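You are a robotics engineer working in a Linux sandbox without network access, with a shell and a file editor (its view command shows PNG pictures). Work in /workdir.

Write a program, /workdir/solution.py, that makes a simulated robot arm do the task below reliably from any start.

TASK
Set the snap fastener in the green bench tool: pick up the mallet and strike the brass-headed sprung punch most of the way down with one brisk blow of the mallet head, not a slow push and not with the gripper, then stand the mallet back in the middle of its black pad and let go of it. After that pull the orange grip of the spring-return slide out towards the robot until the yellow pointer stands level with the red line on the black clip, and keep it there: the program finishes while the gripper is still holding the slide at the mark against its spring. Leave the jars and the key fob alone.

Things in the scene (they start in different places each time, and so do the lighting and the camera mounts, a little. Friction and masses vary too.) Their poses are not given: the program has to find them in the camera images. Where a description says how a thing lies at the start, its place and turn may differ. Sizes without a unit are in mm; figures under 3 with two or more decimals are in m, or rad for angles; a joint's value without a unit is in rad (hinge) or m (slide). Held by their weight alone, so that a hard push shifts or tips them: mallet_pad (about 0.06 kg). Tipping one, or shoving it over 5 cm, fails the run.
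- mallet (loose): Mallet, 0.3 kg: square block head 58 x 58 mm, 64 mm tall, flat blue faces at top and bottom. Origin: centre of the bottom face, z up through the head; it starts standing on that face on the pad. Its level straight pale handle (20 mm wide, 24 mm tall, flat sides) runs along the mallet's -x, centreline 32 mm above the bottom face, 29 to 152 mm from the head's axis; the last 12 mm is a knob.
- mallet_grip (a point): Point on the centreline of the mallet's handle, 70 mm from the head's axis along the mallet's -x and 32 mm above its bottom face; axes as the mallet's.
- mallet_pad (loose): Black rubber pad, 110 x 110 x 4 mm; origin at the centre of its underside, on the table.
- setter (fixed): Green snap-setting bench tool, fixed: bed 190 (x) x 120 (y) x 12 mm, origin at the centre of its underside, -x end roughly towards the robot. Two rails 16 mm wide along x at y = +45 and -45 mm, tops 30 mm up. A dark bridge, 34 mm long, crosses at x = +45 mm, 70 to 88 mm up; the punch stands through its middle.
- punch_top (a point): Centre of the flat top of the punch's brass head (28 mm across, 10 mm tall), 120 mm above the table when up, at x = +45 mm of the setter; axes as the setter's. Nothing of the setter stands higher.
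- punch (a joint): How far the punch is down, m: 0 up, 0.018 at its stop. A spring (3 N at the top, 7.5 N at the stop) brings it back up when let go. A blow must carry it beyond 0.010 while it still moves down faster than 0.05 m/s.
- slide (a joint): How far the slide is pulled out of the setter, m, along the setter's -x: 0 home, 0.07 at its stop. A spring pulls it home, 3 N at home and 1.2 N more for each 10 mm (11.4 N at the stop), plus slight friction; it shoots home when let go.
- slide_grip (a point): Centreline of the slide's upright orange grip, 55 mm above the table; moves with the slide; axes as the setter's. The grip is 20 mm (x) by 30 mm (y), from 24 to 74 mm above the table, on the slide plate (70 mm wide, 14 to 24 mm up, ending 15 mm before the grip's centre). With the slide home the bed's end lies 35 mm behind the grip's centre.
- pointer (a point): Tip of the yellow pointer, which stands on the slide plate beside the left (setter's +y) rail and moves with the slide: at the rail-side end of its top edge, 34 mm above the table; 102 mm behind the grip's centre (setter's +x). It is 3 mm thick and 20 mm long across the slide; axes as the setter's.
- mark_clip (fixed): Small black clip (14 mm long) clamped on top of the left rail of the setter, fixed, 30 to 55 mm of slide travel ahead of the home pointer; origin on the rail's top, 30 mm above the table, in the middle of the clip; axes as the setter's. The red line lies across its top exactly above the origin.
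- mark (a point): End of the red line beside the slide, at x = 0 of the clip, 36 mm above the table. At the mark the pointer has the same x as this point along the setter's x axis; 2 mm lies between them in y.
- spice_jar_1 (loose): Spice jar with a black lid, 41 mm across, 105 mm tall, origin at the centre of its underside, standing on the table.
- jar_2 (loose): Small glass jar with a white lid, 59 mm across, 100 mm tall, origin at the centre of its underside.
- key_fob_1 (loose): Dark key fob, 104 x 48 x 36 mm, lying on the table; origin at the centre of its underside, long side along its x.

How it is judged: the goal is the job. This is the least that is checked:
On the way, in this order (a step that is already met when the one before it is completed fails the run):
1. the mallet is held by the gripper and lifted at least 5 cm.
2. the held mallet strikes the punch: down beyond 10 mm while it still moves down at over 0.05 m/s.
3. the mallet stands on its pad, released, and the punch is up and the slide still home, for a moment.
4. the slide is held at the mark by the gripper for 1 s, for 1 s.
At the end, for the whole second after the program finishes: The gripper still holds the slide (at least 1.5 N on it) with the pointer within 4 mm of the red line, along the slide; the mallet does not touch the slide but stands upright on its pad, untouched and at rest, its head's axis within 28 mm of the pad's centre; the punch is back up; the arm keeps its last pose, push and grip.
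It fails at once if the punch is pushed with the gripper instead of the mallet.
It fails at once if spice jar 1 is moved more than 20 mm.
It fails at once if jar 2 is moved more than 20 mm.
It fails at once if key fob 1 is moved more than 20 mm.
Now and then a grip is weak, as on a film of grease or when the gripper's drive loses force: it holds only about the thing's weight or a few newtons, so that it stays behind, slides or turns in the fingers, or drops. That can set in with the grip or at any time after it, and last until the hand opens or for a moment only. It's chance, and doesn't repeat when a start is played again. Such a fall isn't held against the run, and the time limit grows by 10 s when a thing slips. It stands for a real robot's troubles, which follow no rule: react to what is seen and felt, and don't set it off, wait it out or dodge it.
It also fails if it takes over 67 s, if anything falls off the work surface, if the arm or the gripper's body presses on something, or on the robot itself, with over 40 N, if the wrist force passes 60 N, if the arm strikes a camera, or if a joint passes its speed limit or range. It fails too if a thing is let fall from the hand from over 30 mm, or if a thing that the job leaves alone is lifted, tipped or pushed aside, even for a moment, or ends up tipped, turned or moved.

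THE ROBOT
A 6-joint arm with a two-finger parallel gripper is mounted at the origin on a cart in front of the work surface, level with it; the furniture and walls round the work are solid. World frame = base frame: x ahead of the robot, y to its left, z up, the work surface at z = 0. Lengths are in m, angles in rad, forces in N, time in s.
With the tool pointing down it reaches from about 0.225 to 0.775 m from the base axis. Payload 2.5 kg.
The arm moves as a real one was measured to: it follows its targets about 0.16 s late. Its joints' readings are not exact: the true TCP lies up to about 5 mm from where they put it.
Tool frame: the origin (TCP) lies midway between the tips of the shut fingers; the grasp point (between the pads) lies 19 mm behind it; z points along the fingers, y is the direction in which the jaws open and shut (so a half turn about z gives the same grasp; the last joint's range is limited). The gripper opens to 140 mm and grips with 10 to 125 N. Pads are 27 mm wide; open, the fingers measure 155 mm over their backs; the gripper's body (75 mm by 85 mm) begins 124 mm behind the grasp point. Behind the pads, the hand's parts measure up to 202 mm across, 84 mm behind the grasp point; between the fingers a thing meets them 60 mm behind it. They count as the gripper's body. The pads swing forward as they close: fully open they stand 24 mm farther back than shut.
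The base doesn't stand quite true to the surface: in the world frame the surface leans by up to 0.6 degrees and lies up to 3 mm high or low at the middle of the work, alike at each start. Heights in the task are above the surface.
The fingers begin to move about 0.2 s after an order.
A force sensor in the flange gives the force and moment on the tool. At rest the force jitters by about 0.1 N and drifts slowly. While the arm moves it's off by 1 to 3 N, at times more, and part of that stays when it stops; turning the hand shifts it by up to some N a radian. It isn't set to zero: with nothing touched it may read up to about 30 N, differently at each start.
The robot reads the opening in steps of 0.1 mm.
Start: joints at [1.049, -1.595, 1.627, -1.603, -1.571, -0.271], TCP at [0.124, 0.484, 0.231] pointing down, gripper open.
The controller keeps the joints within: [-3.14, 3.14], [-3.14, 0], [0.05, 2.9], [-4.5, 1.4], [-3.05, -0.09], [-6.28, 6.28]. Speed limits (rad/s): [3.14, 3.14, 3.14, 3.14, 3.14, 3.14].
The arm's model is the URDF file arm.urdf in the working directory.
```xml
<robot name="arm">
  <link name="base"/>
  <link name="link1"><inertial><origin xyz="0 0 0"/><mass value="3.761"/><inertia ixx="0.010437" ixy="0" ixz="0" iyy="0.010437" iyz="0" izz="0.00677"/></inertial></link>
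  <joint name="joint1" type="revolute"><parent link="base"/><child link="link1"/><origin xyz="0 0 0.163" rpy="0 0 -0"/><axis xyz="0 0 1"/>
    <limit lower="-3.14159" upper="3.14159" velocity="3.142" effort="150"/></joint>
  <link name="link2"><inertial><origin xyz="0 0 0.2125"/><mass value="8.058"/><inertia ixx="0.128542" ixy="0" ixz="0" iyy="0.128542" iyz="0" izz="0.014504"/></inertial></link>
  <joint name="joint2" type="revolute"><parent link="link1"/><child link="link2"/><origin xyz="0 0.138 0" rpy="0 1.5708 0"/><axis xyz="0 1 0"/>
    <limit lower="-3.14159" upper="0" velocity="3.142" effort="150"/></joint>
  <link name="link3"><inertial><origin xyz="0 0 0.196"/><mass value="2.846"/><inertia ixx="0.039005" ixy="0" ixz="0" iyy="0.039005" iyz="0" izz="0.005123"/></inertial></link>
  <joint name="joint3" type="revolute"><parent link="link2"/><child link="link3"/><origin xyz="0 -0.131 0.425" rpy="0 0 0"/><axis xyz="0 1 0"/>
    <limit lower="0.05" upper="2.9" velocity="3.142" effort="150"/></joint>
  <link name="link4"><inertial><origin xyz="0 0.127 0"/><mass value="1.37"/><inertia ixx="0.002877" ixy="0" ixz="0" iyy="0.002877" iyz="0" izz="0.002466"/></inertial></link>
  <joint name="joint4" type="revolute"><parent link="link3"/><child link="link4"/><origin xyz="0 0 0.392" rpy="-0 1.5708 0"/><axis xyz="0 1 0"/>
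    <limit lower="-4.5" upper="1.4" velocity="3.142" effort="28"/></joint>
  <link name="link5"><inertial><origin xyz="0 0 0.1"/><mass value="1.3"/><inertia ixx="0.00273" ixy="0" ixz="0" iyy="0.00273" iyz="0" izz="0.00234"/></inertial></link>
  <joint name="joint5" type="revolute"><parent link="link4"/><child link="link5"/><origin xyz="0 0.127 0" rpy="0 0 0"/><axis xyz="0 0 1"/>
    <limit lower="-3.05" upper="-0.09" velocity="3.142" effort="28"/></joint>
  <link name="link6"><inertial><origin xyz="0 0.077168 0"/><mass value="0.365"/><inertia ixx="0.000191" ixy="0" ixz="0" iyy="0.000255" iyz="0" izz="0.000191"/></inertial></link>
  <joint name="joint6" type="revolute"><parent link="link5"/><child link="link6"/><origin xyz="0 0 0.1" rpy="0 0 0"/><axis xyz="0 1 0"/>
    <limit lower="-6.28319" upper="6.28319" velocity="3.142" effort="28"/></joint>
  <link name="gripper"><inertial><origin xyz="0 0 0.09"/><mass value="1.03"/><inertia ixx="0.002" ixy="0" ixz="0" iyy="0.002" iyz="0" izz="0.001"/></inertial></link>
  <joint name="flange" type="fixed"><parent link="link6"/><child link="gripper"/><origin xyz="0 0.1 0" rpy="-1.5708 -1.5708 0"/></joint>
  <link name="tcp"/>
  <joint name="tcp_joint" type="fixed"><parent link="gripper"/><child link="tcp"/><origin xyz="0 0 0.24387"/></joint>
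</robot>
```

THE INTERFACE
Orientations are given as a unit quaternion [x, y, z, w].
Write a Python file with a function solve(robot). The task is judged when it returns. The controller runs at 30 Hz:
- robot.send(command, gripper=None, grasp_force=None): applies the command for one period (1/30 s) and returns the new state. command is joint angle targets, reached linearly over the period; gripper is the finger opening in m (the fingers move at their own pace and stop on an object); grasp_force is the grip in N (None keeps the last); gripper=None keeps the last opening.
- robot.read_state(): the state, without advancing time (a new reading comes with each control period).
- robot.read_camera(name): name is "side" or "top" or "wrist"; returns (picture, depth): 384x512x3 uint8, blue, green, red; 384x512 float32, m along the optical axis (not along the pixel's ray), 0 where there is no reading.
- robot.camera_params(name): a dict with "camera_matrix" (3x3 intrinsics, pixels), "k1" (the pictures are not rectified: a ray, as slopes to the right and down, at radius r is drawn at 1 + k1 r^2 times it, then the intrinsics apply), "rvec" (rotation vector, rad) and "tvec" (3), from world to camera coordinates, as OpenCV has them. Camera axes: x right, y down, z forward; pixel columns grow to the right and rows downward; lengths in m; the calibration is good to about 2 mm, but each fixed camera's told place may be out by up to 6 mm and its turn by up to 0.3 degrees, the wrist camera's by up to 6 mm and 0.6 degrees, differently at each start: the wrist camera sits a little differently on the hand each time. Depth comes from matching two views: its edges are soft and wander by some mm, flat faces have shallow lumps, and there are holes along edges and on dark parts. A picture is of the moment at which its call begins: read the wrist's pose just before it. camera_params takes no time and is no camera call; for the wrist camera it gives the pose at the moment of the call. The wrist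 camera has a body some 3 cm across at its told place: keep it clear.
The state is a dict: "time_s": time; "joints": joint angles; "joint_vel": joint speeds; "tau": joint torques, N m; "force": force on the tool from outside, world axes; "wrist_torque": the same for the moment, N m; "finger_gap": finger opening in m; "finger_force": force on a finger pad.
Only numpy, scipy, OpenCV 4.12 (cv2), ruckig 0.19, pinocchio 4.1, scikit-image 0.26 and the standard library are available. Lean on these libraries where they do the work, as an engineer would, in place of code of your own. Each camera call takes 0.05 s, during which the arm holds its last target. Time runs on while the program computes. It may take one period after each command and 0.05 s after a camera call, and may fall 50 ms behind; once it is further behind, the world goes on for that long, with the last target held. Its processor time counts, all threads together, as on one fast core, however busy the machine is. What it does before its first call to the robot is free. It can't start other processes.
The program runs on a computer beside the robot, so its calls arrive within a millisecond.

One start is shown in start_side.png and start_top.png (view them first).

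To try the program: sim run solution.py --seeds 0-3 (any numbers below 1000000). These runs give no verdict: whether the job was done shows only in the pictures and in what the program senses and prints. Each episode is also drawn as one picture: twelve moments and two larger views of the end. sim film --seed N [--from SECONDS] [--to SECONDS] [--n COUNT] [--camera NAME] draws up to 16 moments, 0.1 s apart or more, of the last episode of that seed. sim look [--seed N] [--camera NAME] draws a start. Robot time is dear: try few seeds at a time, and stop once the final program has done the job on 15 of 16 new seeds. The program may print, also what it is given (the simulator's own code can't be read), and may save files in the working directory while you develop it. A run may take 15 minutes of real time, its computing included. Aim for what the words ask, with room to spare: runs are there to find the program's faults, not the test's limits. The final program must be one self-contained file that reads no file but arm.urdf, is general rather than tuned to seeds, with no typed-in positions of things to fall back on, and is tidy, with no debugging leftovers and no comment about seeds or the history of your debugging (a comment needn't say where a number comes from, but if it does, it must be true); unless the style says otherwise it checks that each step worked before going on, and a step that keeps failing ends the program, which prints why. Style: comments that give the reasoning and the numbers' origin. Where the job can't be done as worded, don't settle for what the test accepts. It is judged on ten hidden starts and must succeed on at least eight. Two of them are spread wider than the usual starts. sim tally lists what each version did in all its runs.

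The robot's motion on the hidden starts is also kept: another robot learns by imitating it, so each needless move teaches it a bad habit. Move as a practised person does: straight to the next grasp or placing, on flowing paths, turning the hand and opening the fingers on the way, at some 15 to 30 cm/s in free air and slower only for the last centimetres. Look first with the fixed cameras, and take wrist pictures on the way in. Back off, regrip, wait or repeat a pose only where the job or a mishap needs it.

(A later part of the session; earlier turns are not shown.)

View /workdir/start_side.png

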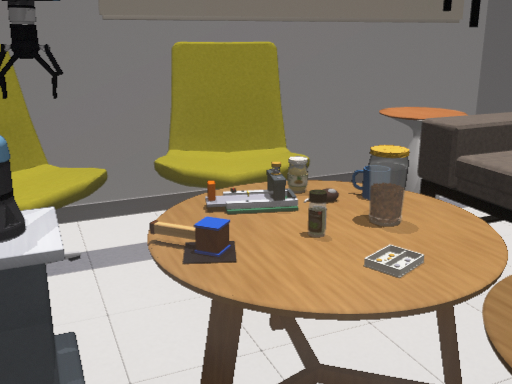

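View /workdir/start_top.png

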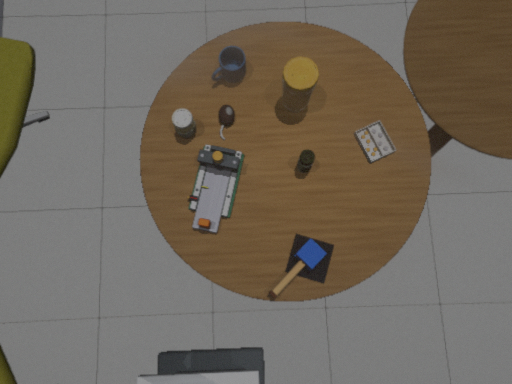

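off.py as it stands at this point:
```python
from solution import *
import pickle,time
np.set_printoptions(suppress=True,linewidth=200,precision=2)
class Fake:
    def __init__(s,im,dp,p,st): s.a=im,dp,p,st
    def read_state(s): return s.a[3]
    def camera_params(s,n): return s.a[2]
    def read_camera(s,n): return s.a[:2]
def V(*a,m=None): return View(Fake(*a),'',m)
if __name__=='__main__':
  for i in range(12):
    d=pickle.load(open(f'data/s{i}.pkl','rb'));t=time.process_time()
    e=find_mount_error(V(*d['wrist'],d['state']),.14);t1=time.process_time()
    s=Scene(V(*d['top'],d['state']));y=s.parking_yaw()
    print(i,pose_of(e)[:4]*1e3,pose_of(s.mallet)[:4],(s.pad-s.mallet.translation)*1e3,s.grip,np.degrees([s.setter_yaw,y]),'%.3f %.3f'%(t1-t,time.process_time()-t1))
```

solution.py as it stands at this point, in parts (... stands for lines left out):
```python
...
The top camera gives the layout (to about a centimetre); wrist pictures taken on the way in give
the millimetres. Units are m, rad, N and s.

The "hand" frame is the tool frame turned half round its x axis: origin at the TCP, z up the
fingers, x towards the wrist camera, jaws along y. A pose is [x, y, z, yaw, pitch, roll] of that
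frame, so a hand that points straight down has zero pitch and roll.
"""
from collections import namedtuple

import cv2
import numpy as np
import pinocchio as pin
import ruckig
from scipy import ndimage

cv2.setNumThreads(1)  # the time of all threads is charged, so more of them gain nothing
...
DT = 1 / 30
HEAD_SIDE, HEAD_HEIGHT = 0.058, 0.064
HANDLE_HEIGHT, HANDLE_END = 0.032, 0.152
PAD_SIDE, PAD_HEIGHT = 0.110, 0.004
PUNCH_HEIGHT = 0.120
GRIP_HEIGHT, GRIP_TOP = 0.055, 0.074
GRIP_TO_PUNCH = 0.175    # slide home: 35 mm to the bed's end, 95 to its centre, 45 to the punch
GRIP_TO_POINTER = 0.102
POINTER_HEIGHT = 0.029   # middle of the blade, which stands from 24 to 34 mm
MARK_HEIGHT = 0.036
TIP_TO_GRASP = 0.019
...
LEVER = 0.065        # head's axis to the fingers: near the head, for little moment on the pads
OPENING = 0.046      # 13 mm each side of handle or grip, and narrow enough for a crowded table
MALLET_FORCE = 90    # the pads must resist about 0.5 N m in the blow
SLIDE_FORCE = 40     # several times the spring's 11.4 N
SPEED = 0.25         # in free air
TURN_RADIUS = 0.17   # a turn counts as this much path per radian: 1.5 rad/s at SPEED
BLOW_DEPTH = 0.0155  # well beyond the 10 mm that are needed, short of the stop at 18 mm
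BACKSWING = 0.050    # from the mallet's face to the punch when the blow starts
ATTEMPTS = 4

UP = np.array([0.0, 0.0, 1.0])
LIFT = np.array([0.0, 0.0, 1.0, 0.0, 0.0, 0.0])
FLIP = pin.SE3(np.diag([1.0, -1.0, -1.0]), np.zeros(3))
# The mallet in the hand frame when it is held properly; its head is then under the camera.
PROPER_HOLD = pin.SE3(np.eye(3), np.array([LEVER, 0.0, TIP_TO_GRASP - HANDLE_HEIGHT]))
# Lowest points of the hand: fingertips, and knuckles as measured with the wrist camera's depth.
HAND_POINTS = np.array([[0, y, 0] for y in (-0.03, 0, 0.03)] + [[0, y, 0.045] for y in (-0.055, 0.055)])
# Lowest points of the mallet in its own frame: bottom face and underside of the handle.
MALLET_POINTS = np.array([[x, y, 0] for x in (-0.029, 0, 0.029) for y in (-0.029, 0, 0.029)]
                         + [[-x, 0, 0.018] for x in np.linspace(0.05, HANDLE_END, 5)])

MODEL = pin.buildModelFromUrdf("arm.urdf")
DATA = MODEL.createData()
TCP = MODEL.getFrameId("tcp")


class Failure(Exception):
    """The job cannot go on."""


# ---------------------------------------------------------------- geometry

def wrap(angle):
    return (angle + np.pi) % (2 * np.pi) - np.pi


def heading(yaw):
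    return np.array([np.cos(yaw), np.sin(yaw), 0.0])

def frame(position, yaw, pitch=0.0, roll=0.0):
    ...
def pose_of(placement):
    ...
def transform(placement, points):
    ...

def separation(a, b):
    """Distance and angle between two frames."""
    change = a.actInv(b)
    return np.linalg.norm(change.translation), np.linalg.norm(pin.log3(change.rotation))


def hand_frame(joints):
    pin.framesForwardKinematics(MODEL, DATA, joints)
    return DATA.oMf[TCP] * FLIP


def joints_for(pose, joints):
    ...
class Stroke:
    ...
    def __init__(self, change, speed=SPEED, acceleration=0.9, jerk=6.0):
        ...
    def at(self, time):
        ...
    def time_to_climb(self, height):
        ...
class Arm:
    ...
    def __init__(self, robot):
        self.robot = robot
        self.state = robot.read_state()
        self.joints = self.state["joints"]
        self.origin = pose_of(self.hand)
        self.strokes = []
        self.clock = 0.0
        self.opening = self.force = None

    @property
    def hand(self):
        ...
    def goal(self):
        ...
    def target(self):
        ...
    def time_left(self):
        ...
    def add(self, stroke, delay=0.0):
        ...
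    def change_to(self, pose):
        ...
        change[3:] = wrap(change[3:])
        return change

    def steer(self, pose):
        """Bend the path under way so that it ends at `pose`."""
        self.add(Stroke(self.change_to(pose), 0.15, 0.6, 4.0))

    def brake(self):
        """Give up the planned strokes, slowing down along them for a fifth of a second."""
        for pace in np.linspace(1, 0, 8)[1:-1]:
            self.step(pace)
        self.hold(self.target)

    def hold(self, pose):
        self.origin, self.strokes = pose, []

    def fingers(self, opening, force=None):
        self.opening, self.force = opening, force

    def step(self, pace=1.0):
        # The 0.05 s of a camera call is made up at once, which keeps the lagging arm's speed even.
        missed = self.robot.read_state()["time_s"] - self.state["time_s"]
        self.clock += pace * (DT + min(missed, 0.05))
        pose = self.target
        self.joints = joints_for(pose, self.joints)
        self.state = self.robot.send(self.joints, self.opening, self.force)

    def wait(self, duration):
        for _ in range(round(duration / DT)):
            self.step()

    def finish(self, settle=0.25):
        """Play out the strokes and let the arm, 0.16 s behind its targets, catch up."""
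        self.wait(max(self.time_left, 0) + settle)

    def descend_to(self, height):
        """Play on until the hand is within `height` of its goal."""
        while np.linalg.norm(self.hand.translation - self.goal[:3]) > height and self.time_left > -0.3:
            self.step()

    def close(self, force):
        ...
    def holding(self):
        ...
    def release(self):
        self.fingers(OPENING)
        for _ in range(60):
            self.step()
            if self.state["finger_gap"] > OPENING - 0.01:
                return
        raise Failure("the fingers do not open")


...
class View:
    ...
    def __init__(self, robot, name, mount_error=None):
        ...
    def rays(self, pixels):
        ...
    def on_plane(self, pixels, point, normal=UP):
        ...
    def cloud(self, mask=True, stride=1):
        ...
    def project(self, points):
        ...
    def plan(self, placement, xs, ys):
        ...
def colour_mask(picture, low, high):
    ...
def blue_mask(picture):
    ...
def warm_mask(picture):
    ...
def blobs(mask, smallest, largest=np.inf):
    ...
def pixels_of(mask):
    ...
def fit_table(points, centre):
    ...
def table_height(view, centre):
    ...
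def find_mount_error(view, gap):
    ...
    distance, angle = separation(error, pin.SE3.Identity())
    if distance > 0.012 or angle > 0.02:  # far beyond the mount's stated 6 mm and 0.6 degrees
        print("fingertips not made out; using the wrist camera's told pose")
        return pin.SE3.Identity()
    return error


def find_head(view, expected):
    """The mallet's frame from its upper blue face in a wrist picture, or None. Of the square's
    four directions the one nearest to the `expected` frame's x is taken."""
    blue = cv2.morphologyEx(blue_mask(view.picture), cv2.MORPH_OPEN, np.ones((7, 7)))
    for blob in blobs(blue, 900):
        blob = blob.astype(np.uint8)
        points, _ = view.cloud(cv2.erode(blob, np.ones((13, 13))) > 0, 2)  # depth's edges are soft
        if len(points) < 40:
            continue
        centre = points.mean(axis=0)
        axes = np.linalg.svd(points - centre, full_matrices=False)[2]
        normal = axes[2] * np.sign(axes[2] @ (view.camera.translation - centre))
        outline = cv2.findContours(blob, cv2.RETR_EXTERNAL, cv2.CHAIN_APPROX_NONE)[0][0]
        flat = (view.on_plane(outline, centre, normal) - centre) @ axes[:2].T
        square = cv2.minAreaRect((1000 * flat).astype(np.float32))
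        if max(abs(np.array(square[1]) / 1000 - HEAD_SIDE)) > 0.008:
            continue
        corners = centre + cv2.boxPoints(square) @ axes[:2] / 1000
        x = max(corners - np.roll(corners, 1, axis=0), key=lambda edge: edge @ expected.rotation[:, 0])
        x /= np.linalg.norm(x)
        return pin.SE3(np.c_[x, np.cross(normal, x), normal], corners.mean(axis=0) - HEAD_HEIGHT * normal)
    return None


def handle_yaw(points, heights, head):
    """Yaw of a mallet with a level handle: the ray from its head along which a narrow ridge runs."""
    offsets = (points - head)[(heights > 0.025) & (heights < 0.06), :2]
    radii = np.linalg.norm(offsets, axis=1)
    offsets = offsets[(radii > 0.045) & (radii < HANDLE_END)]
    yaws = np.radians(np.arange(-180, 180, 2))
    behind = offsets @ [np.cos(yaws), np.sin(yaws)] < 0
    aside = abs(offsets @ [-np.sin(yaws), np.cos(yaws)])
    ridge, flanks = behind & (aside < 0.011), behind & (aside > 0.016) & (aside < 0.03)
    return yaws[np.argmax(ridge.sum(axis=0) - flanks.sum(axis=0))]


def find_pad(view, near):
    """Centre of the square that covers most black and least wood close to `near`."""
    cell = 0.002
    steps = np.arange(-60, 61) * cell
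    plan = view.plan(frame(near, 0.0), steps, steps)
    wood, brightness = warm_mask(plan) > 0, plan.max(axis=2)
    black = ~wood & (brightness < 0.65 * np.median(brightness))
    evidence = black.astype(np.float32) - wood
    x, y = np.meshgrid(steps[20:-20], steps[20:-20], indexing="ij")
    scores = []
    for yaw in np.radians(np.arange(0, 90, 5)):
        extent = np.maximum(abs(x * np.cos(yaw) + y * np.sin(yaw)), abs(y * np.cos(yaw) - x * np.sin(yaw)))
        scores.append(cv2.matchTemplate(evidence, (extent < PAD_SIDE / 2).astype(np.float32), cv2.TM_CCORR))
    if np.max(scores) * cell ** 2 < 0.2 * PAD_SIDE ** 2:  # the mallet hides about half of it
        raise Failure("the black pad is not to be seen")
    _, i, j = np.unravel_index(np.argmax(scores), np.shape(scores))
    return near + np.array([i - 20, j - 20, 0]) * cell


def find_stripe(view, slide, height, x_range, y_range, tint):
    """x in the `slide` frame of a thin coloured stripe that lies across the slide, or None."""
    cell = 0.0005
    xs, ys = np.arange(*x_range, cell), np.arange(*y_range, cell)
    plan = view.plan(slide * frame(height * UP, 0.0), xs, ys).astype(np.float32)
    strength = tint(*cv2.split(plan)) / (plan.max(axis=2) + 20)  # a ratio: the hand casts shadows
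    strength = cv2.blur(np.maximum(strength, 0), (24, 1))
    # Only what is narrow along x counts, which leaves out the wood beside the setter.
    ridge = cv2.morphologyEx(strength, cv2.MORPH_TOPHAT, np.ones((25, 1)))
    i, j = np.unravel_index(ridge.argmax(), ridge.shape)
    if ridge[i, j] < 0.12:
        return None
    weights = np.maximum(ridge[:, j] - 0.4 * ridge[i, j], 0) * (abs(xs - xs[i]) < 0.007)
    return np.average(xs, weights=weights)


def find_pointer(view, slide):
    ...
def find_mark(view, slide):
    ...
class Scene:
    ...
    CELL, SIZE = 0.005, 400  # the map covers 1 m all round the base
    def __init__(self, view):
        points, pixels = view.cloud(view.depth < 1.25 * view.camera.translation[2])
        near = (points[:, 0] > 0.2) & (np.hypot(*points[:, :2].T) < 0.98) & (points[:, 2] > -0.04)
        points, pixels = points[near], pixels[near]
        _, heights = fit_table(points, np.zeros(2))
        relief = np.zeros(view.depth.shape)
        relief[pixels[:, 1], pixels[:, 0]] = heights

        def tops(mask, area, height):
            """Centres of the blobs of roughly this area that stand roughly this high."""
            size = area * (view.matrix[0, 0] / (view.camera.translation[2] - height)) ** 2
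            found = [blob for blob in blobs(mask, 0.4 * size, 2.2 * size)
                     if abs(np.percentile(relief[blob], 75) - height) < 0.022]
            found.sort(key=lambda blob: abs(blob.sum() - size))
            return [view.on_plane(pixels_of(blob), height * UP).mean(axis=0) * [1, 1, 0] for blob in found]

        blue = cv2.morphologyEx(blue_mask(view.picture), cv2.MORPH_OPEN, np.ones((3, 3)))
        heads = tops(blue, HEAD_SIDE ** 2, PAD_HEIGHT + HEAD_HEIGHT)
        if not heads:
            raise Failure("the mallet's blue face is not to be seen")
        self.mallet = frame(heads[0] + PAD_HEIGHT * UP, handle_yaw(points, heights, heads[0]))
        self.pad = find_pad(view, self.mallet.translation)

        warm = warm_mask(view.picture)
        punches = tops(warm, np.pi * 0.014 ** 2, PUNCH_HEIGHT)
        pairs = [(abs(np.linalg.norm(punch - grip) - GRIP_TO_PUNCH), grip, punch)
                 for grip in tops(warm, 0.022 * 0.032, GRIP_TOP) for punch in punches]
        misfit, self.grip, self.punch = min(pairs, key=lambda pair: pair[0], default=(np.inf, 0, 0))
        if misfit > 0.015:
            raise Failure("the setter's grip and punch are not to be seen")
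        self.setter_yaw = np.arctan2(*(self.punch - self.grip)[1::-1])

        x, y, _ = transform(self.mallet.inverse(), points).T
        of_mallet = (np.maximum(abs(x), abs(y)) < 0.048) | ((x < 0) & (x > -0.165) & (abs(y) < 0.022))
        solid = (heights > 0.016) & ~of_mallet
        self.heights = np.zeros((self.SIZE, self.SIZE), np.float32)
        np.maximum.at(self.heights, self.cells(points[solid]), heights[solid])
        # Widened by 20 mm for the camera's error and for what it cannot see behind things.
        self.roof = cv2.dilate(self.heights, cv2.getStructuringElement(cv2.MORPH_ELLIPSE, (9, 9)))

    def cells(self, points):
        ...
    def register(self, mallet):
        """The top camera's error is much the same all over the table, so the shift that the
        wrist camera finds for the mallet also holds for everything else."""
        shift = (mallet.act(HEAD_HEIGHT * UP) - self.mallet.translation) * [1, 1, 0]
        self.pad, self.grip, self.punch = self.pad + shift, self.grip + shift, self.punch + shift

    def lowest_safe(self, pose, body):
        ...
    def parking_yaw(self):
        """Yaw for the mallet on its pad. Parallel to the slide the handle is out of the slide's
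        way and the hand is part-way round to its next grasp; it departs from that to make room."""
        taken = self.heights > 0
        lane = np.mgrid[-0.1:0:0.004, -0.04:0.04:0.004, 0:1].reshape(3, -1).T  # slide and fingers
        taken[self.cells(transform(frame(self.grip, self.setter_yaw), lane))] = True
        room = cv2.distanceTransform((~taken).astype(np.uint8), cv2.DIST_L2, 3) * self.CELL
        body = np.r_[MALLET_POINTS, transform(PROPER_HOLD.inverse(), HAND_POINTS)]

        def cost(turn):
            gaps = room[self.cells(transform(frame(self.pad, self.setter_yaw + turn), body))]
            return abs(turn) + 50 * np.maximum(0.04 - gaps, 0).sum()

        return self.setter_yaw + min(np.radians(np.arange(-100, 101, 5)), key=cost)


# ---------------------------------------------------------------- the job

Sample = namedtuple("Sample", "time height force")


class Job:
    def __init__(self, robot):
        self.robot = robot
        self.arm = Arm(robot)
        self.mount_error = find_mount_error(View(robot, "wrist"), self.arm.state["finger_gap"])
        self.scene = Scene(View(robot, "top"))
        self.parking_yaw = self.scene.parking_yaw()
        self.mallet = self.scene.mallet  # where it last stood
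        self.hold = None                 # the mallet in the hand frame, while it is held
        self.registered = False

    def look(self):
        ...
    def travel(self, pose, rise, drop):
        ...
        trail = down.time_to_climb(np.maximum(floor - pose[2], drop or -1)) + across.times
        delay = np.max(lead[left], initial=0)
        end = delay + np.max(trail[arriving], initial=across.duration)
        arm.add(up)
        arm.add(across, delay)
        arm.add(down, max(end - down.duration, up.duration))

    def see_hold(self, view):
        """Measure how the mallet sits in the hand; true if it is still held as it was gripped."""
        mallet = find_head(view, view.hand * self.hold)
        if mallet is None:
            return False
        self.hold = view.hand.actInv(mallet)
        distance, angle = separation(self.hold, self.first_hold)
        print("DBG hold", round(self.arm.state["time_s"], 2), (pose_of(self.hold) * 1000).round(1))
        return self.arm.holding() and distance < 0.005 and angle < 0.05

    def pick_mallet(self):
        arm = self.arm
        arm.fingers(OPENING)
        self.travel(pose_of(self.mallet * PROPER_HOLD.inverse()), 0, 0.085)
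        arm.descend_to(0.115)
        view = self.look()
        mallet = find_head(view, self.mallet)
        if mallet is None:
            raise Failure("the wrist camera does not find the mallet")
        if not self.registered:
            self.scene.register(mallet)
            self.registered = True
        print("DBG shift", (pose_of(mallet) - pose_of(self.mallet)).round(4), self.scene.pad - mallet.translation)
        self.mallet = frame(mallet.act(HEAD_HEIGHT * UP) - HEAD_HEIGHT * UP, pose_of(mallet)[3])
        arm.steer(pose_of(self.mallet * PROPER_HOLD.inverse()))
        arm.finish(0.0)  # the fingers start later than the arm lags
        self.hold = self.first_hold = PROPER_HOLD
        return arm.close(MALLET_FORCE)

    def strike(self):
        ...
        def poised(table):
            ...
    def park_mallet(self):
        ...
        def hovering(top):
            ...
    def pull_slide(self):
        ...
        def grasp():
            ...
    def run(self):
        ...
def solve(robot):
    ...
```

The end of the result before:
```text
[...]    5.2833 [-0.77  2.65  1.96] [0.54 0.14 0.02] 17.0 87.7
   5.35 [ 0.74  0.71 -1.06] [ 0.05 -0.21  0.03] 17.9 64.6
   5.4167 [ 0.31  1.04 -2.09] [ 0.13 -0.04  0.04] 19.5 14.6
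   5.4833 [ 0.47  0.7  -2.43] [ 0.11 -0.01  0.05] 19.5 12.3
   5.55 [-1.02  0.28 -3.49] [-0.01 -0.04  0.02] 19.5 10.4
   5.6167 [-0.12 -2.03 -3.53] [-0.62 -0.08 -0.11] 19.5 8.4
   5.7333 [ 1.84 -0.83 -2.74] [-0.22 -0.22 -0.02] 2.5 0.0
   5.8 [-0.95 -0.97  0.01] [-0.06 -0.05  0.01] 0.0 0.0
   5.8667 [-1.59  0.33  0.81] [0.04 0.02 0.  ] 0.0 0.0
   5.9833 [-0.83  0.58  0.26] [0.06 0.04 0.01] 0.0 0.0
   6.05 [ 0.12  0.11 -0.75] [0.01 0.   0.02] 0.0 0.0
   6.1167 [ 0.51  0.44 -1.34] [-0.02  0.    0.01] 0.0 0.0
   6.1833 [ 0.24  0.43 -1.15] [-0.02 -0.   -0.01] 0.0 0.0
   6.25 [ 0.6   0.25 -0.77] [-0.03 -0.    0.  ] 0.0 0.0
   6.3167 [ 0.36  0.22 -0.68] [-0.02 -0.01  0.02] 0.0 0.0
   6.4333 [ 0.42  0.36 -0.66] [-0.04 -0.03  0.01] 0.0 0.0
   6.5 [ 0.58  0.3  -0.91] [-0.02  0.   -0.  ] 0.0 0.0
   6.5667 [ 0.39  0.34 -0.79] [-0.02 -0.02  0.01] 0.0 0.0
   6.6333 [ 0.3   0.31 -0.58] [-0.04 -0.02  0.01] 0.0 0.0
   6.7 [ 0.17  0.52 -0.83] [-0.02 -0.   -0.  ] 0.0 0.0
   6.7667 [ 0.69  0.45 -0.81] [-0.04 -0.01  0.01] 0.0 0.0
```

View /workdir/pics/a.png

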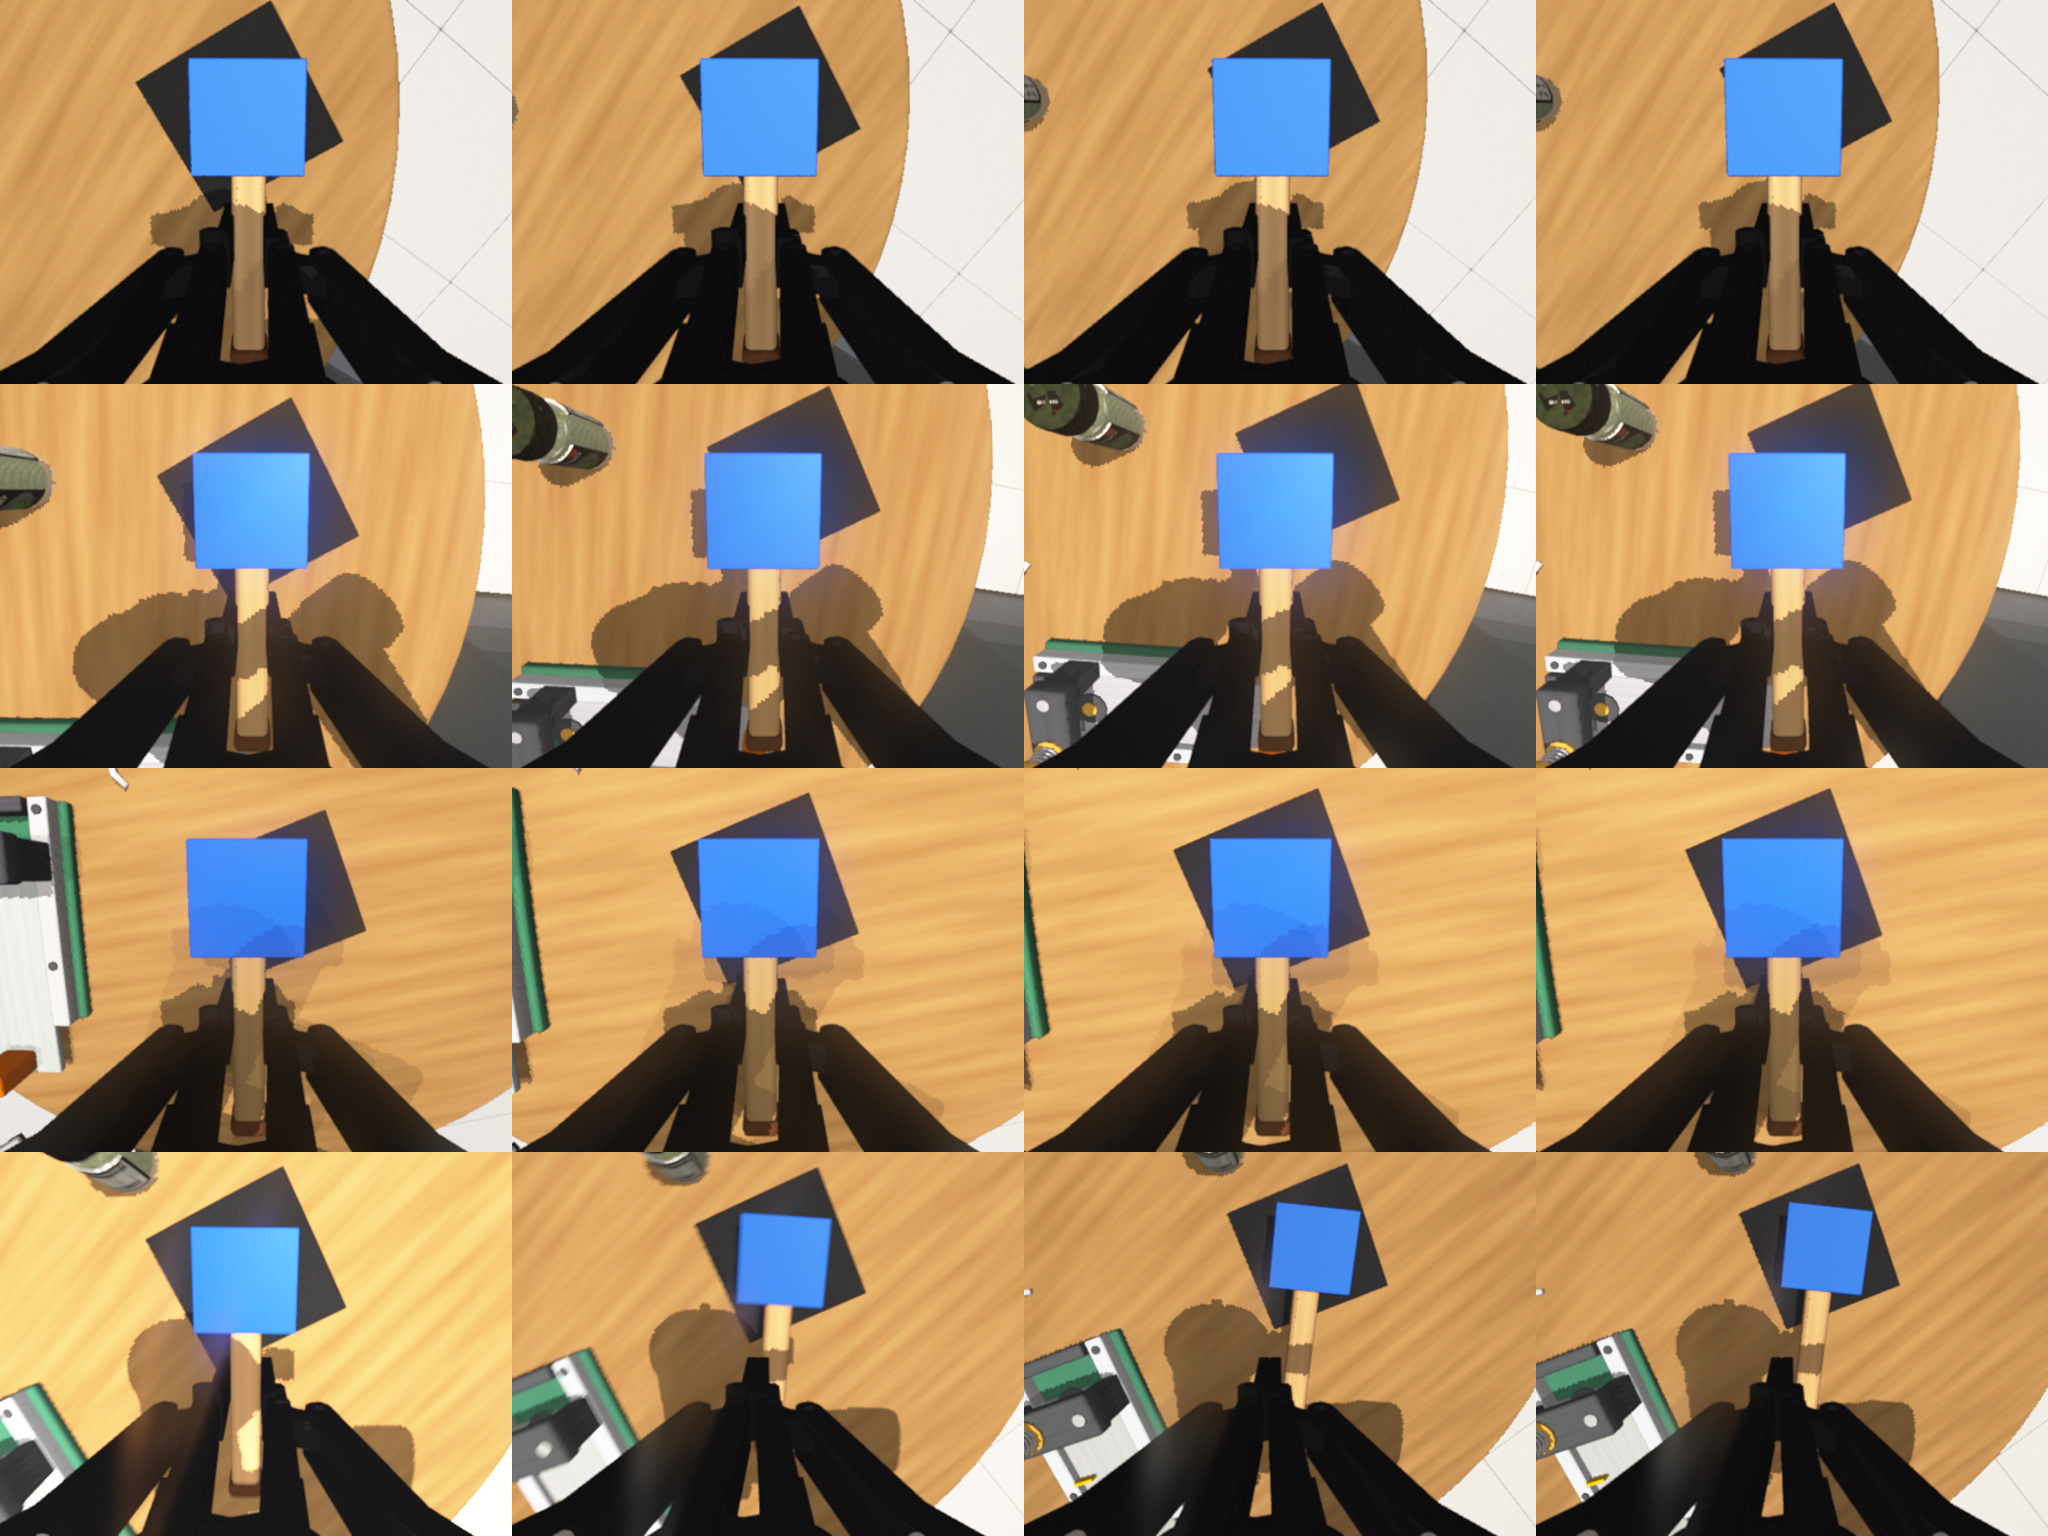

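```bash
cd /workdir; python3 - <<'E'
s=open('solution.py').read()
def rep(a,b):
    global s
    assert s.count(a)==1,a
    s=s.replace(a,b)
def between(a,b,new):
    global s
    i=s.index(a);j=s.index(b,i) if b else len(s)
    s=s[:i]+new+s[j:]
rep("from collections import namedtuple\n\n","")
rep('''    """The job cannot go on."""
''','''    """The job cannot go on."""


class Mishap(Exception):
    """A step went wrong and may be tried again."""
''')
between("# Lowest points of the hand","# Lowest points of the mallet",'''# Lowest points of the hand: fingertips, knuckles (measured with the wrist camera's depth), body.
FINGER_POINTS = np.array([[0, y, 0] for y in (-0.03, 0, 0.03)] + [[0, y, 0.045] for y in (-0.055, 0.055)])
HAND_POINTS = np.r_[FINGER_POINTS, [[x, y, 0.14] for x in (-0.04, 0.04) for y in (-0.045, 0, 0.045)]]
''')
rep("transform(PROPER_HOLD.inverse(), HAND_POINTS)","transform(PROPER_HOLD.inverse(), FINGER_POINTS)")
rep("ATTEMPTS = 4\n","BLOW_SHORTFALL = 0.004  # the lagging arm was measured to turn back this far short of its target\nATTEMPTS = 5         # for the mallet, and again for the slide\n")
rep('''def hand_frame(''','''def tilt(placement):
    return np.arccos(min(placement.rotation[2, 2], 1.0))


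def hand_frame(''')
rep("        self.opening = self.force = None\n","        self.opening = self.force = None\n        self.watch_grip = False\n")
between("    def brake(","    def hold(",'''    def brake(self):
        """Give up the planned strokes, slowing down along them, and come to rest."""
        self.watch_grip = False
        for pace in (0.8, 0.6, 0.4, 0.2):
            self.step(pace)
        self.stay_at(self.target)
        self.finish()

''')
rep("    def hold(self, pose)","    def stay_at(self, pose)")
rep('''        pose = self.target
        self.joints = joints_for(pose, self.joints)
        self.state = self.robot.send(self.joints, self.opening, self.force)
''','''        self.joints = joints_for(self.target, self.joints)
        self.state = self.robot.send(self.joints, self.opening, self.force)
        if self.watch_grip and not self.firm():
            raise Mishap("the grip gave way")
''')
between("    def descend_to(","        for _ in range(60)",'''    def approach(self, distance):
        """Play on until the hand is within `distance` of its goal."""
        while np.linalg.norm(self.hand.translation - self.goal[:3]) > distance and self.time_left > -0.3:
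            self.step()

    def feel_down(self, depth):
        """Carry the descent on by up to `depth`; true once the load rests on something. The contact
        is stiff (23 N/mm measured on the pad) and the arm lags, so this goes at only 5 mm/s."""
        self.approach(0.012)
        free = self.state["force"][2]
        self.add(Stroke(-depth * LIFT, 0.005), max(self.time_left, 0))
        while self.time_left > 0:
            self.step()
            if self.state["force"][2] - free > 4.5:  # above the sensor's error in motion
                self.stay_at(self.target + (self.hand.translation[2] - self.target[2]) * LIFT)
                return True
        return False

    def close(self, force):
        """Shut the fingers and from then on watch the grip at every step."""
        self.fingers(0.0, force)
        for _ in range(20):
            self.step()
            if self.firm():
                break
        self.wait(0.07)
        self.watch_grip = True
        if not self.firm():
            raise Mishap("the fingers got no firm grip")

    def occupied(self):
        # Handle and grip are 20 mm thick; squeezing takes up to 4 mm off the reading.
        return 0.012 < self.state["finger_gap"] < 0.03

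    def firm(self):
        return self.occupied() and self.state["finger_force"] > 0.5 * self.force

    def release(self):
        self.watch_grip = False
        self.fingers(OPENING, self.force)
''')
between("def find_head(","def handle_yaw(",'''def fit_face(view, blob):
    """A blob as a flat rectangle in space: its misfit to the head's square, corners and normal."""
    points, _ = view.cloud(cv2.erode(blob, np.ones((13, 13))) > 0, 2)  # depth's edges are soft
    if len(points) < 40:
        return np.inf, None, None
    inliers = points
    for _ in range(3):
        centre = inliers.mean(axis=0)
        axes = np.linalg.svd(inliers - centre, full_matrices=False)[2]
        off_plane = abs((points - centre) @ axes[2])
        inliers = points[off_plane <= 3 * np.median(off_plane)]
    normal = axes[2] * np.sign(axes[2] @ (view.camera.translation - centre))
    outline = cv2.findContours(blob, cv2.RETR_EXTERNAL, cv2.CHAIN_APPROX_NONE)[0][0]
    flat = (view.on_plane(outline, centre, normal) - centre) @ axes[:2].T
    rectangle = cv2.minAreaRect((1000 * flat).astype(np.float32))
    misfit = max(abs(np.array(rectangle[1]) / 1000 - HEAD_SIDE))
    return misfit, centre + cv2.boxPoints(rectangle) @ axes[:2] / 1000, normal


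def find_head(view, expected):
    """The mallet's frame from its upper blue face in a wrist picture, or None. Of the square's
    four directions the one nearest to the `expected` frame's x is taken."""
    blueness = cv2.subtract(view.picture[..., 0], view.picture[..., 2]) & blue_mask(view.picture)
    if not blueness.any():
        return None
    level = np.percentile(blueness[blueness > 0], 90)
    # Glare spreads a faint blue round the face and shadows dim part of it, so the cut is tried
    # at several levels until it gives the right square.
    faces = [(np.inf, None, None)]
    for share in (0.55, 0.3, 0.75):
        mask = cv2.morphologyEx(np.uint8(blueness > share * level), cv2.MORPH_OPEN, np.ones((7, 7)))
        faces += [fit_face(view, np.uint8(blob)) for blob in blobs(mask, 900)]
        misfit, corners, normal = min(faces, key=lambda face: face[0])
        if misfit < 0.003:
            break
    if misfit > 0.008:
        return None
    x = max(corners - np.roll(corners, 1, axis=0), key=lambda edge: edge @ expected.rotation[:, 0])
    x /= np.linalg.norm(x)
    return pin.SE3(np.c_[x, np.cross(normal, x), normal], corners.mean(axis=0) - HEAD_HEIGHT * normal)


def turn_to_handle(view, head):
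    """The quarter turn of `head` that has the handle along its -x."""
    points, _ = view.cloud(stride=3)

    def on_handle(mallet):
        offsets = transform(mallet.inverse(), points) - [-0.095, 0, HANDLE_HEIGHT + 0.01]
        return np.all(abs(offsets) < [0.055, 0.012, 0.008], axis=1).sum()

    return max((head * frame([0, 0, 0], quarter * np.pi / 2) for quarter in range(4)), key=on_handle)


''')
rep('''        raise Failure("the black pad is not to be seen")
    _, i''','''        return None
    _, i''')
rep("least wood close to `near`.","least wood close to `near`, or None.")
rep('''self.mallet.translation)

        warm''','''self.mallet.translation)
        if self.pad is None:
            raise Failure("the black pad is not to be seen")

        warm''')
rep('''
Sample = namedtuple("Sample", "time height force")

''','')
rep("        self.registered = False\n","        self.slide = None                # on the table under the home grip, axes as the setter's\n        self.struck = False\n")
rep('''        shift = (mallet.act(HEAD_HEIGHT * UP) - self.mallet.translation) * [1, 1, 0]
        self.pad, self.grip, self.punch = self.pad + shift, self.grip + shift, self.punch + shift
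''','''        if not self.registered:
            shift = (mallet.act(HEAD_HEIGHT * UP) - self.mallet.translation) * [1, 1, 0]
            self.pad, self.grip, self.punch = self.pad + shift, self.grip + shift, self.punch + shift
            self.registered = True
''')
rep("wrist camera finds for the mallet also","wrist camera finds for the still untouched mallet also")
rep("(9, 9)))\n","(9, 9)))\n        self.registered = False\n")
between("    def see_hold(",None,'''    # ---- the mallet

    def pick_mallet(self):
        arm = self.arm
        arm.fingers(OPENING, MALLET_FORCE)
        grasp = pose_of(self.mallet * PROPER_HOLD.inverse())
        if np.linalg.norm((grasp - arm.goal)[:2]) < 0.008:  # the open fingers still flank the handle
            arm.steer(grasp)
        else:  # the fingertips stay above the head for as long as they move sideways
            self.travel(grasp, max(grasp[2] + 0.06 - arm.goal[2], 0), 0.085)
        arm.approach(0.115)
        mallet = find_head(self.look(), self.mallet)
        if mallet is None:
            raise Mishap("the wrist camera does not find the mallet")
        self.scene.register(mallet)
        if tilt(mallet) < 0.1:  # it stands flat, and the measured tilt is only depth noise
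            mallet = frame(mallet.act(HEAD_HEIGHT * UP) - HEAD_HEIGHT * UP, pose_of(mallet)[3])
        self.mallet = mallet
        arm.steer(pose_of(mallet * PROPER_HOLD.inverse()))
        arm.finish(0.0)  # no settling: the fingers start later than the arm lags
        self.hold = PROPER_HOLD
        arm.close(MALLET_FORCE)

    def measure_hold(self, view):
        """Update how the mallet sits in the hand; how far its head has moved there, inf if unseen."""
        mallet = find_head(view, view.hand * self.hold)
        if mallet is None:
            return np.inf
        # Between flat pads it can only pitch; under 0.04 rad that is the camera's error.
        before, pose = self.hold, pose_of(view.hand.actInv(mallet))
        self.hold = frame(pose[:3], 0.0, pose[4] if abs(pose[4]) > 0.04 else 0.0)
        return separation(before, self.hold)[0]

    def check_hold(self):
        """Take a picture on the way, make sure the mallet has stayed put, and return the picture."""
        view = self.look()
        if self.measure_hold(view) > 0.01:
            raise Mishap("the mallet moved in the fingers")
        return view

    def carrying(self, position, yaw):
        """The hand's pose that holds the mallet upright with its bottom face at `position`."""
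        return pose_of(frame(position, yaw) * self.hold.inverse())

    def carry_to_punch(self):
        arm, punch = self.arm, self.scene.punch
        yaw = arm.goal[3] + wrap(self.parking_yaw - arm.goal[3]) / 2  # half the turn on each leg
        poised = punch + (PUNCH_HEIGHT + BACKSWING) * UP
        low = (arm.hand * self.hold).translation[2] < self.mallet.translation[2] + 0.02
        self.travel(self.carrying(poised, yaw), 0.03 if low else 0, 0)
        arm.approach(0.06)
        # Mallet and table in one picture: the errors of the arm and the camera's mount cancel.
        table = table_height(self.check_hold(), punch)
        arm.steer(self.carrying(poised + table * UP, yaw))
        arm.finish(0.0)

    def strike(self):
        """One blow and its rebound. It is over too soon for feedback, so it is checked afterwards."""
        arm = self.arm
        contact = arm.goal[2] - BACKSWING
        swing = (BACKSWING + BLOW_DEPTH + BLOW_SHORTFALL) * LIFT
        down, up = (Stroke(sign * swing, 0.3, 2.2, 30.0) for sign in (-1, 1))
        arm.add(down)
        arm.add(up, down.duration)
        arm.watch_grip = False  # stopping half-way would leave the mallet leaning on the punch
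        samples = []
        while arm.time_left > 0.05:
            arm.step()
            samples.append([arm.state["time_s"], contact - arm.hand.translation[2], arm.state["force"][2],
                            arm.firm()])
        times, depth, force, firm = np.array(samples).T
        speed = np.gradient(depth, times)
        force -= 1.33 * np.gradient(speed, times)  # inertia of gripper (1.03 kg) and mallet (0.3 kg)
        deep = depth > 0.010
        # Beyond 10 mm the spring pushes with over 5.5 N; the sensor may be 2.5 N off.
        self.struck = (deep.any() and speed[deep].max() > 0.05 and firm[deep & (speed > 0)].all()
                       and force[deep].mean() - np.median(force[depth < -0.003]) > 3)
        print("DBG blow", depth.max(), speed[deep].max(), force[deep].mean() - np.median(force[depth < -0.003]))
        if not self.struck:
            raise Mishap("the blow was not felt to carry the punch down")
        print(f"struck the punch {1000 * depth.max():.1f} mm deep, "
              f"at {speed[deep].max():.2f} m/s beyond 10 mm")
        arm.watch_grip = True

    def on_pad(self, mallet):
        """Upright near the pad's middle (half the 28 mm allowed), its handle out of the way."""
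        distance, angle = separation(mallet, frame(self.scene.pad, self.parking_yaw))
        return distance < 0.014 and angle < 0.15 and tilt(mallet) < 0.08

    def set_mallet_down(self):
        arm, pad = self.arm, self.scene.pad
        hover = pad + 0.0015 * UP  # what the picture leaves uncertain is found by touch
        self.travel(self.carrying(hover, self.parking_yaw), 0, 0.03)
        arm.approach(0.08)
        table = table_height(self.check_hold(), pad)
        margin = 0.01 * tilt(self.hold)  # a face seen aslant is measured less well
        arm.steer(self.carrying(hover + (table + margin) * UP, self.parking_yaw))
        # A weak grip yields before the pad is felt, but by then the mallet stands on it as well.
        if not arm.feel_down(0.006 + 2 * margin) and arm.firm():
            raise Mishap("the pad was not felt under the mallet")
        self.let_go()

    def let_go(self):
        self.mallet, self.hold = self.arm.hand * self.hold, None
        self.arm.release()

    def check_parked(self):
        """Look back at the mallet while the hand rises from it."""
        height = self.arm.hand.translation[2] + 0.025
        while self.arm.hand.translation[2] < height and self.arm.time_left > 0:
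            self.arm.step()
        view = self.look()
        mallet, pad = find_head(view, self.mallet), find_pad(view, self.scene.pad)
        print("DBG parked", pad is not None and (pad - self.scene.pad).round(4), mallet and separation(mallet, frame(self.scene.pad, self.parking_yaw)))
        if pad is not None:
            self.scene.pad = pad
        if mallet is None or not self.on_pad(mallet):
            raise Mishap("the mallet is not seen standing in the middle of its pad")

    def find_loose_mallet(self):
        """Look from where the hand is, and failing that from higher up and from several sides."""
        arm, yaw = self.arm, self.arm.goal[3]
        last_seen = frame(self.mallet.translation * [1, 1, 0], yaw)
        for offset in (None, (-0.1, 0, 0.22), (-0.17, 0, 0.22), (0, 0, 0.22)):
            if offset is not None:
                self.travel(pose_of(last_seen * frame(offset, 0.0)), max(0.12 - arm.goal[2], 0), 0)
                arm.finish()
            view = self.look()
            head = find_head(view, last_seen)
            if head is not None and tilt(head) < 0.8:
                self.mallet = turn_to_handle(view, head)
                return
        raise Failure("the mallet is not to be found lying with a blue face up")

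    def recover_mallet(self):
        """Keep the mallet if it is still held well; else get it standing free and find it."""
        arm = self.arm
        if self.hold is not None and arm.occupied():
            seen = np.isfinite(self.measure_hold(self.look()))
            print("DBG recover", seen, pose_of(self.hold).round(3), arm.state["finger_gap"], arm.state["finger_force"])
            grasp_point = self.hold.actInv(TIP_TO_GRASP * UP)
            if arm.firm() and tilt(self.hold) < 0.25 and abs(grasp_point[2] - HANDLE_HEIGHT) < 0.012:
                arm.watch_grip = True
                return
            if transform(arm.hand * self.hold, MALLET_POINTS)[:, 2].min() > PAD_HEIGHT + 0.008:
                self.set_mallet_down()
        if self.hold is not None:
            self.let_go()
        self.find_loose_mallet()
        print("DBG found", pose_of(self.mallet).round(3), arm.state["time_s"])

    def use_mallet(self, retry):
        """Everything up to the mallet standing on its pad and the hand on its way to the slide."""
        if retry:
            self.recover_mallet()
            if self.struck and self.hold is None and self.on_pad(self.mallet):
                self.head_for_slide()
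                return
        if self.hold is None:
            self.pick_mallet()
        if not self.struck:
            self.carry_to_punch()
            self.strike()
        self.set_mallet_down()
        self.head_for_slide()
        self.check_parked()

    # ---- the slide

    def slide_grasp(self):
        """Jaws along the slide, so that a finger pulls from behind the grip, and the camera on
        the side of the mark. It is 1 mm out so that closing does not press the slide on its stop."""
        return pose_of(self.slide * frame([-0.001, 0, GRIP_HEIGHT - TIP_TO_GRASP], np.pi / 2))

    def head_for_slide(self):
        self.slide = frame(self.scene.grip, self.scene.setter_yaw)
        over_mallet = PAD_HEIGHT + HEAD_HEIGHT + 0.01
        self.travel(self.slide_grasp(), max(over_mallet - self.arm.goal[2], 0), 0.065)

    def grasp_slide(self):
        arm = self.arm
        arm.approach(0.095)
        view = self.look()
        self.slide.translation[2] = table_height(view, self.slide.translation)
        pointer = find_pointer(view, self.slide)
        if pointer is None or abs(pointer - GRIP_TO_POINTER) > 0.015:
            raise Mishap("the pointer is not seen at its home")
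        self.slide = self.slide * frame([pointer - GRIP_TO_POINTER, 0, 0], 0.0)
        arm.steer(self.slide_grasp())
        arm.finish(0.0)
        arm.close(SLIDE_FORCE)

    def distance_to_mark(self):
        view = self.look()
        pointer, mark = find_pointer(view, self.slide), find_mark(view, self.slide)
        if pointer is None or mark is None:
            raise Mishap("the pointer and the red line are not both to be seen")
        return pointer - mark

    def use_slide(self, retry):
        """Grip the slide, pull it to the mark and hold it there."""
        arm = self.arm
        if retry and arm.opening == 0 and not arm.firm():
            arm.steer(self.slide_grasp())  # lead it home, rather than let it shoot, and grip anew
            arm.finish(0.1)
            arm.release()
        if arm.opening > 0:
            self.grasp_slide()
        arm.watch_grip = True
        outward = np.r_[-heading(self.scene.setter_yaw), 0, 0, 0]
        distance = self.distance_to_mark()
        for _ in range(3):
            if abs(distance) > 0.0015:
                arm.add(Stroke(distance * outward, 0.08, 0.3, 2.0))
                arm.finish(0.35)
                distance = self.distance_to_mark()
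        arm.wait(1.3)  # the job asks for a second at the mark
        distance = max(abs(distance), abs(self.distance_to_mark()))
        if distance > 0.002:  # half the 4 mm allowed
            raise Mishap("the pointer does not stay at the red line")
        print(f"holding the slide {1000 * distance:.1f} mm from the mark")

    def attempt(self, step):
        for count in range(ATTEMPTS):
            try:
                return step(retry=count > 0)
            except Mishap as mishap:
                reason = str(mishap)
                print(f"at {self.arm.state['time_s']:.1f} s {reason}")
                self.arm.brake()
        raise Failure(f"{ATTEMPTS} attempts failed, the last because {reason}")


def solve(robot):
    try:
        job = Job(robot)
        job.attempt(job.use_mallet)
        job.attempt(job.use_slide)
    except Failure as failure:
        print("stopped:", failure)
''')
open('solution.py','w').write(s)
E
cat > t.py <<'E'
from off import *
import glob,solution
for f in sorted(glob.glob('data/r_*.pkl')):
    log,pics=pickle.load(open(f,'rb'));e=find_mount_error(V(*pics[0][1:]),.14);o=[];sc=Scene(V(*pics[1][1:]));tm=0
    for i,p in enumerate(pics[2:]):
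        v=V(*p[1:],m=e)
        if i==0:
            m=find_head(v,v.hand*PROPER_HOLD);sc.register(m);pad=find_pad(v,sc.pad)
        if p[4]['finger_force']>60:
            t=time.process_time();m=find_head(v,v.hand*PROPER_HOLD);tm=max(tm,time.process_time()-t);o.append(pose_of(v.hand.actInv(m))*1e3 if m else np.full(6,np.nan))
    print(f,len(o),o and np.ptp(o,axis=0),pad is not None and (pad-sc.pad)*1e3,round(tm,3))
E
python3 t.py
```

```text
data/r_13800.pkl 7 [0.17 0.28 0.07 1.71 2.7  5.14] [-2.  0.  0.] 0.003
data/r_14728.pkl 10 [0.28 0.31 0.12 0.5  2.02 2.43] [-2.  0.  0.] 0.002
data/r_15871.pkl 4 [0.18 0.43 0.07 3.91 2.07 1.87] [ 40. -40.   0.] 0.003
data/r_28911.pkl 0 [] [ 40. -40.   0.] 0
data/r_35043.pkl 4 [0.23 0.19 0.09 1.24 1.13 1.83] [ 0. -2.  0.] 0.002
data/r_55905.pkl 4 [0.36 0.34 0.1  3.06 1.34 2.12] [ 40. -40.   0.] 0.002
data/r_58473.pkl 4 [0.35 0.34 0.03 4.88 3.48 1.34] [-2.  0.  0.] 0.004
data/r_59111.pkl 4 [0.33 0.34 0.11 3.65 3.2  4.53] [-2.  0.  0.] 0.002
data/r_64361.pkl 4 [0.19 0.32 0.04 0.35 0.76 1.94] [ 0. -2.  0.] 0.003
data/r_69926.pkl 4 [0.1  0.25 0.06 4.73 0.87 0.76] [-2. -2.  0.] 0.003
data/r_73964.pkl 4 [0.23 0.25 0.07 0.37 2.99 1.22] [-2.  0.  0.] 0.003
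data/r_95349.pkl 4 [0.21 0.06 0.13 2.06 2.63 4.53] [0. 0. 0.] 0.002
data/r_95649.pkl 7 [0.14 0.2  0.07 1.05 2.08 2.73] [ 40. -40.   0.] 0.003
data/r_96644.pkl 4 [0.23 0.31 0.15 0.19 3.64 0.72] [ 40. -40.   0.] 0.003
```

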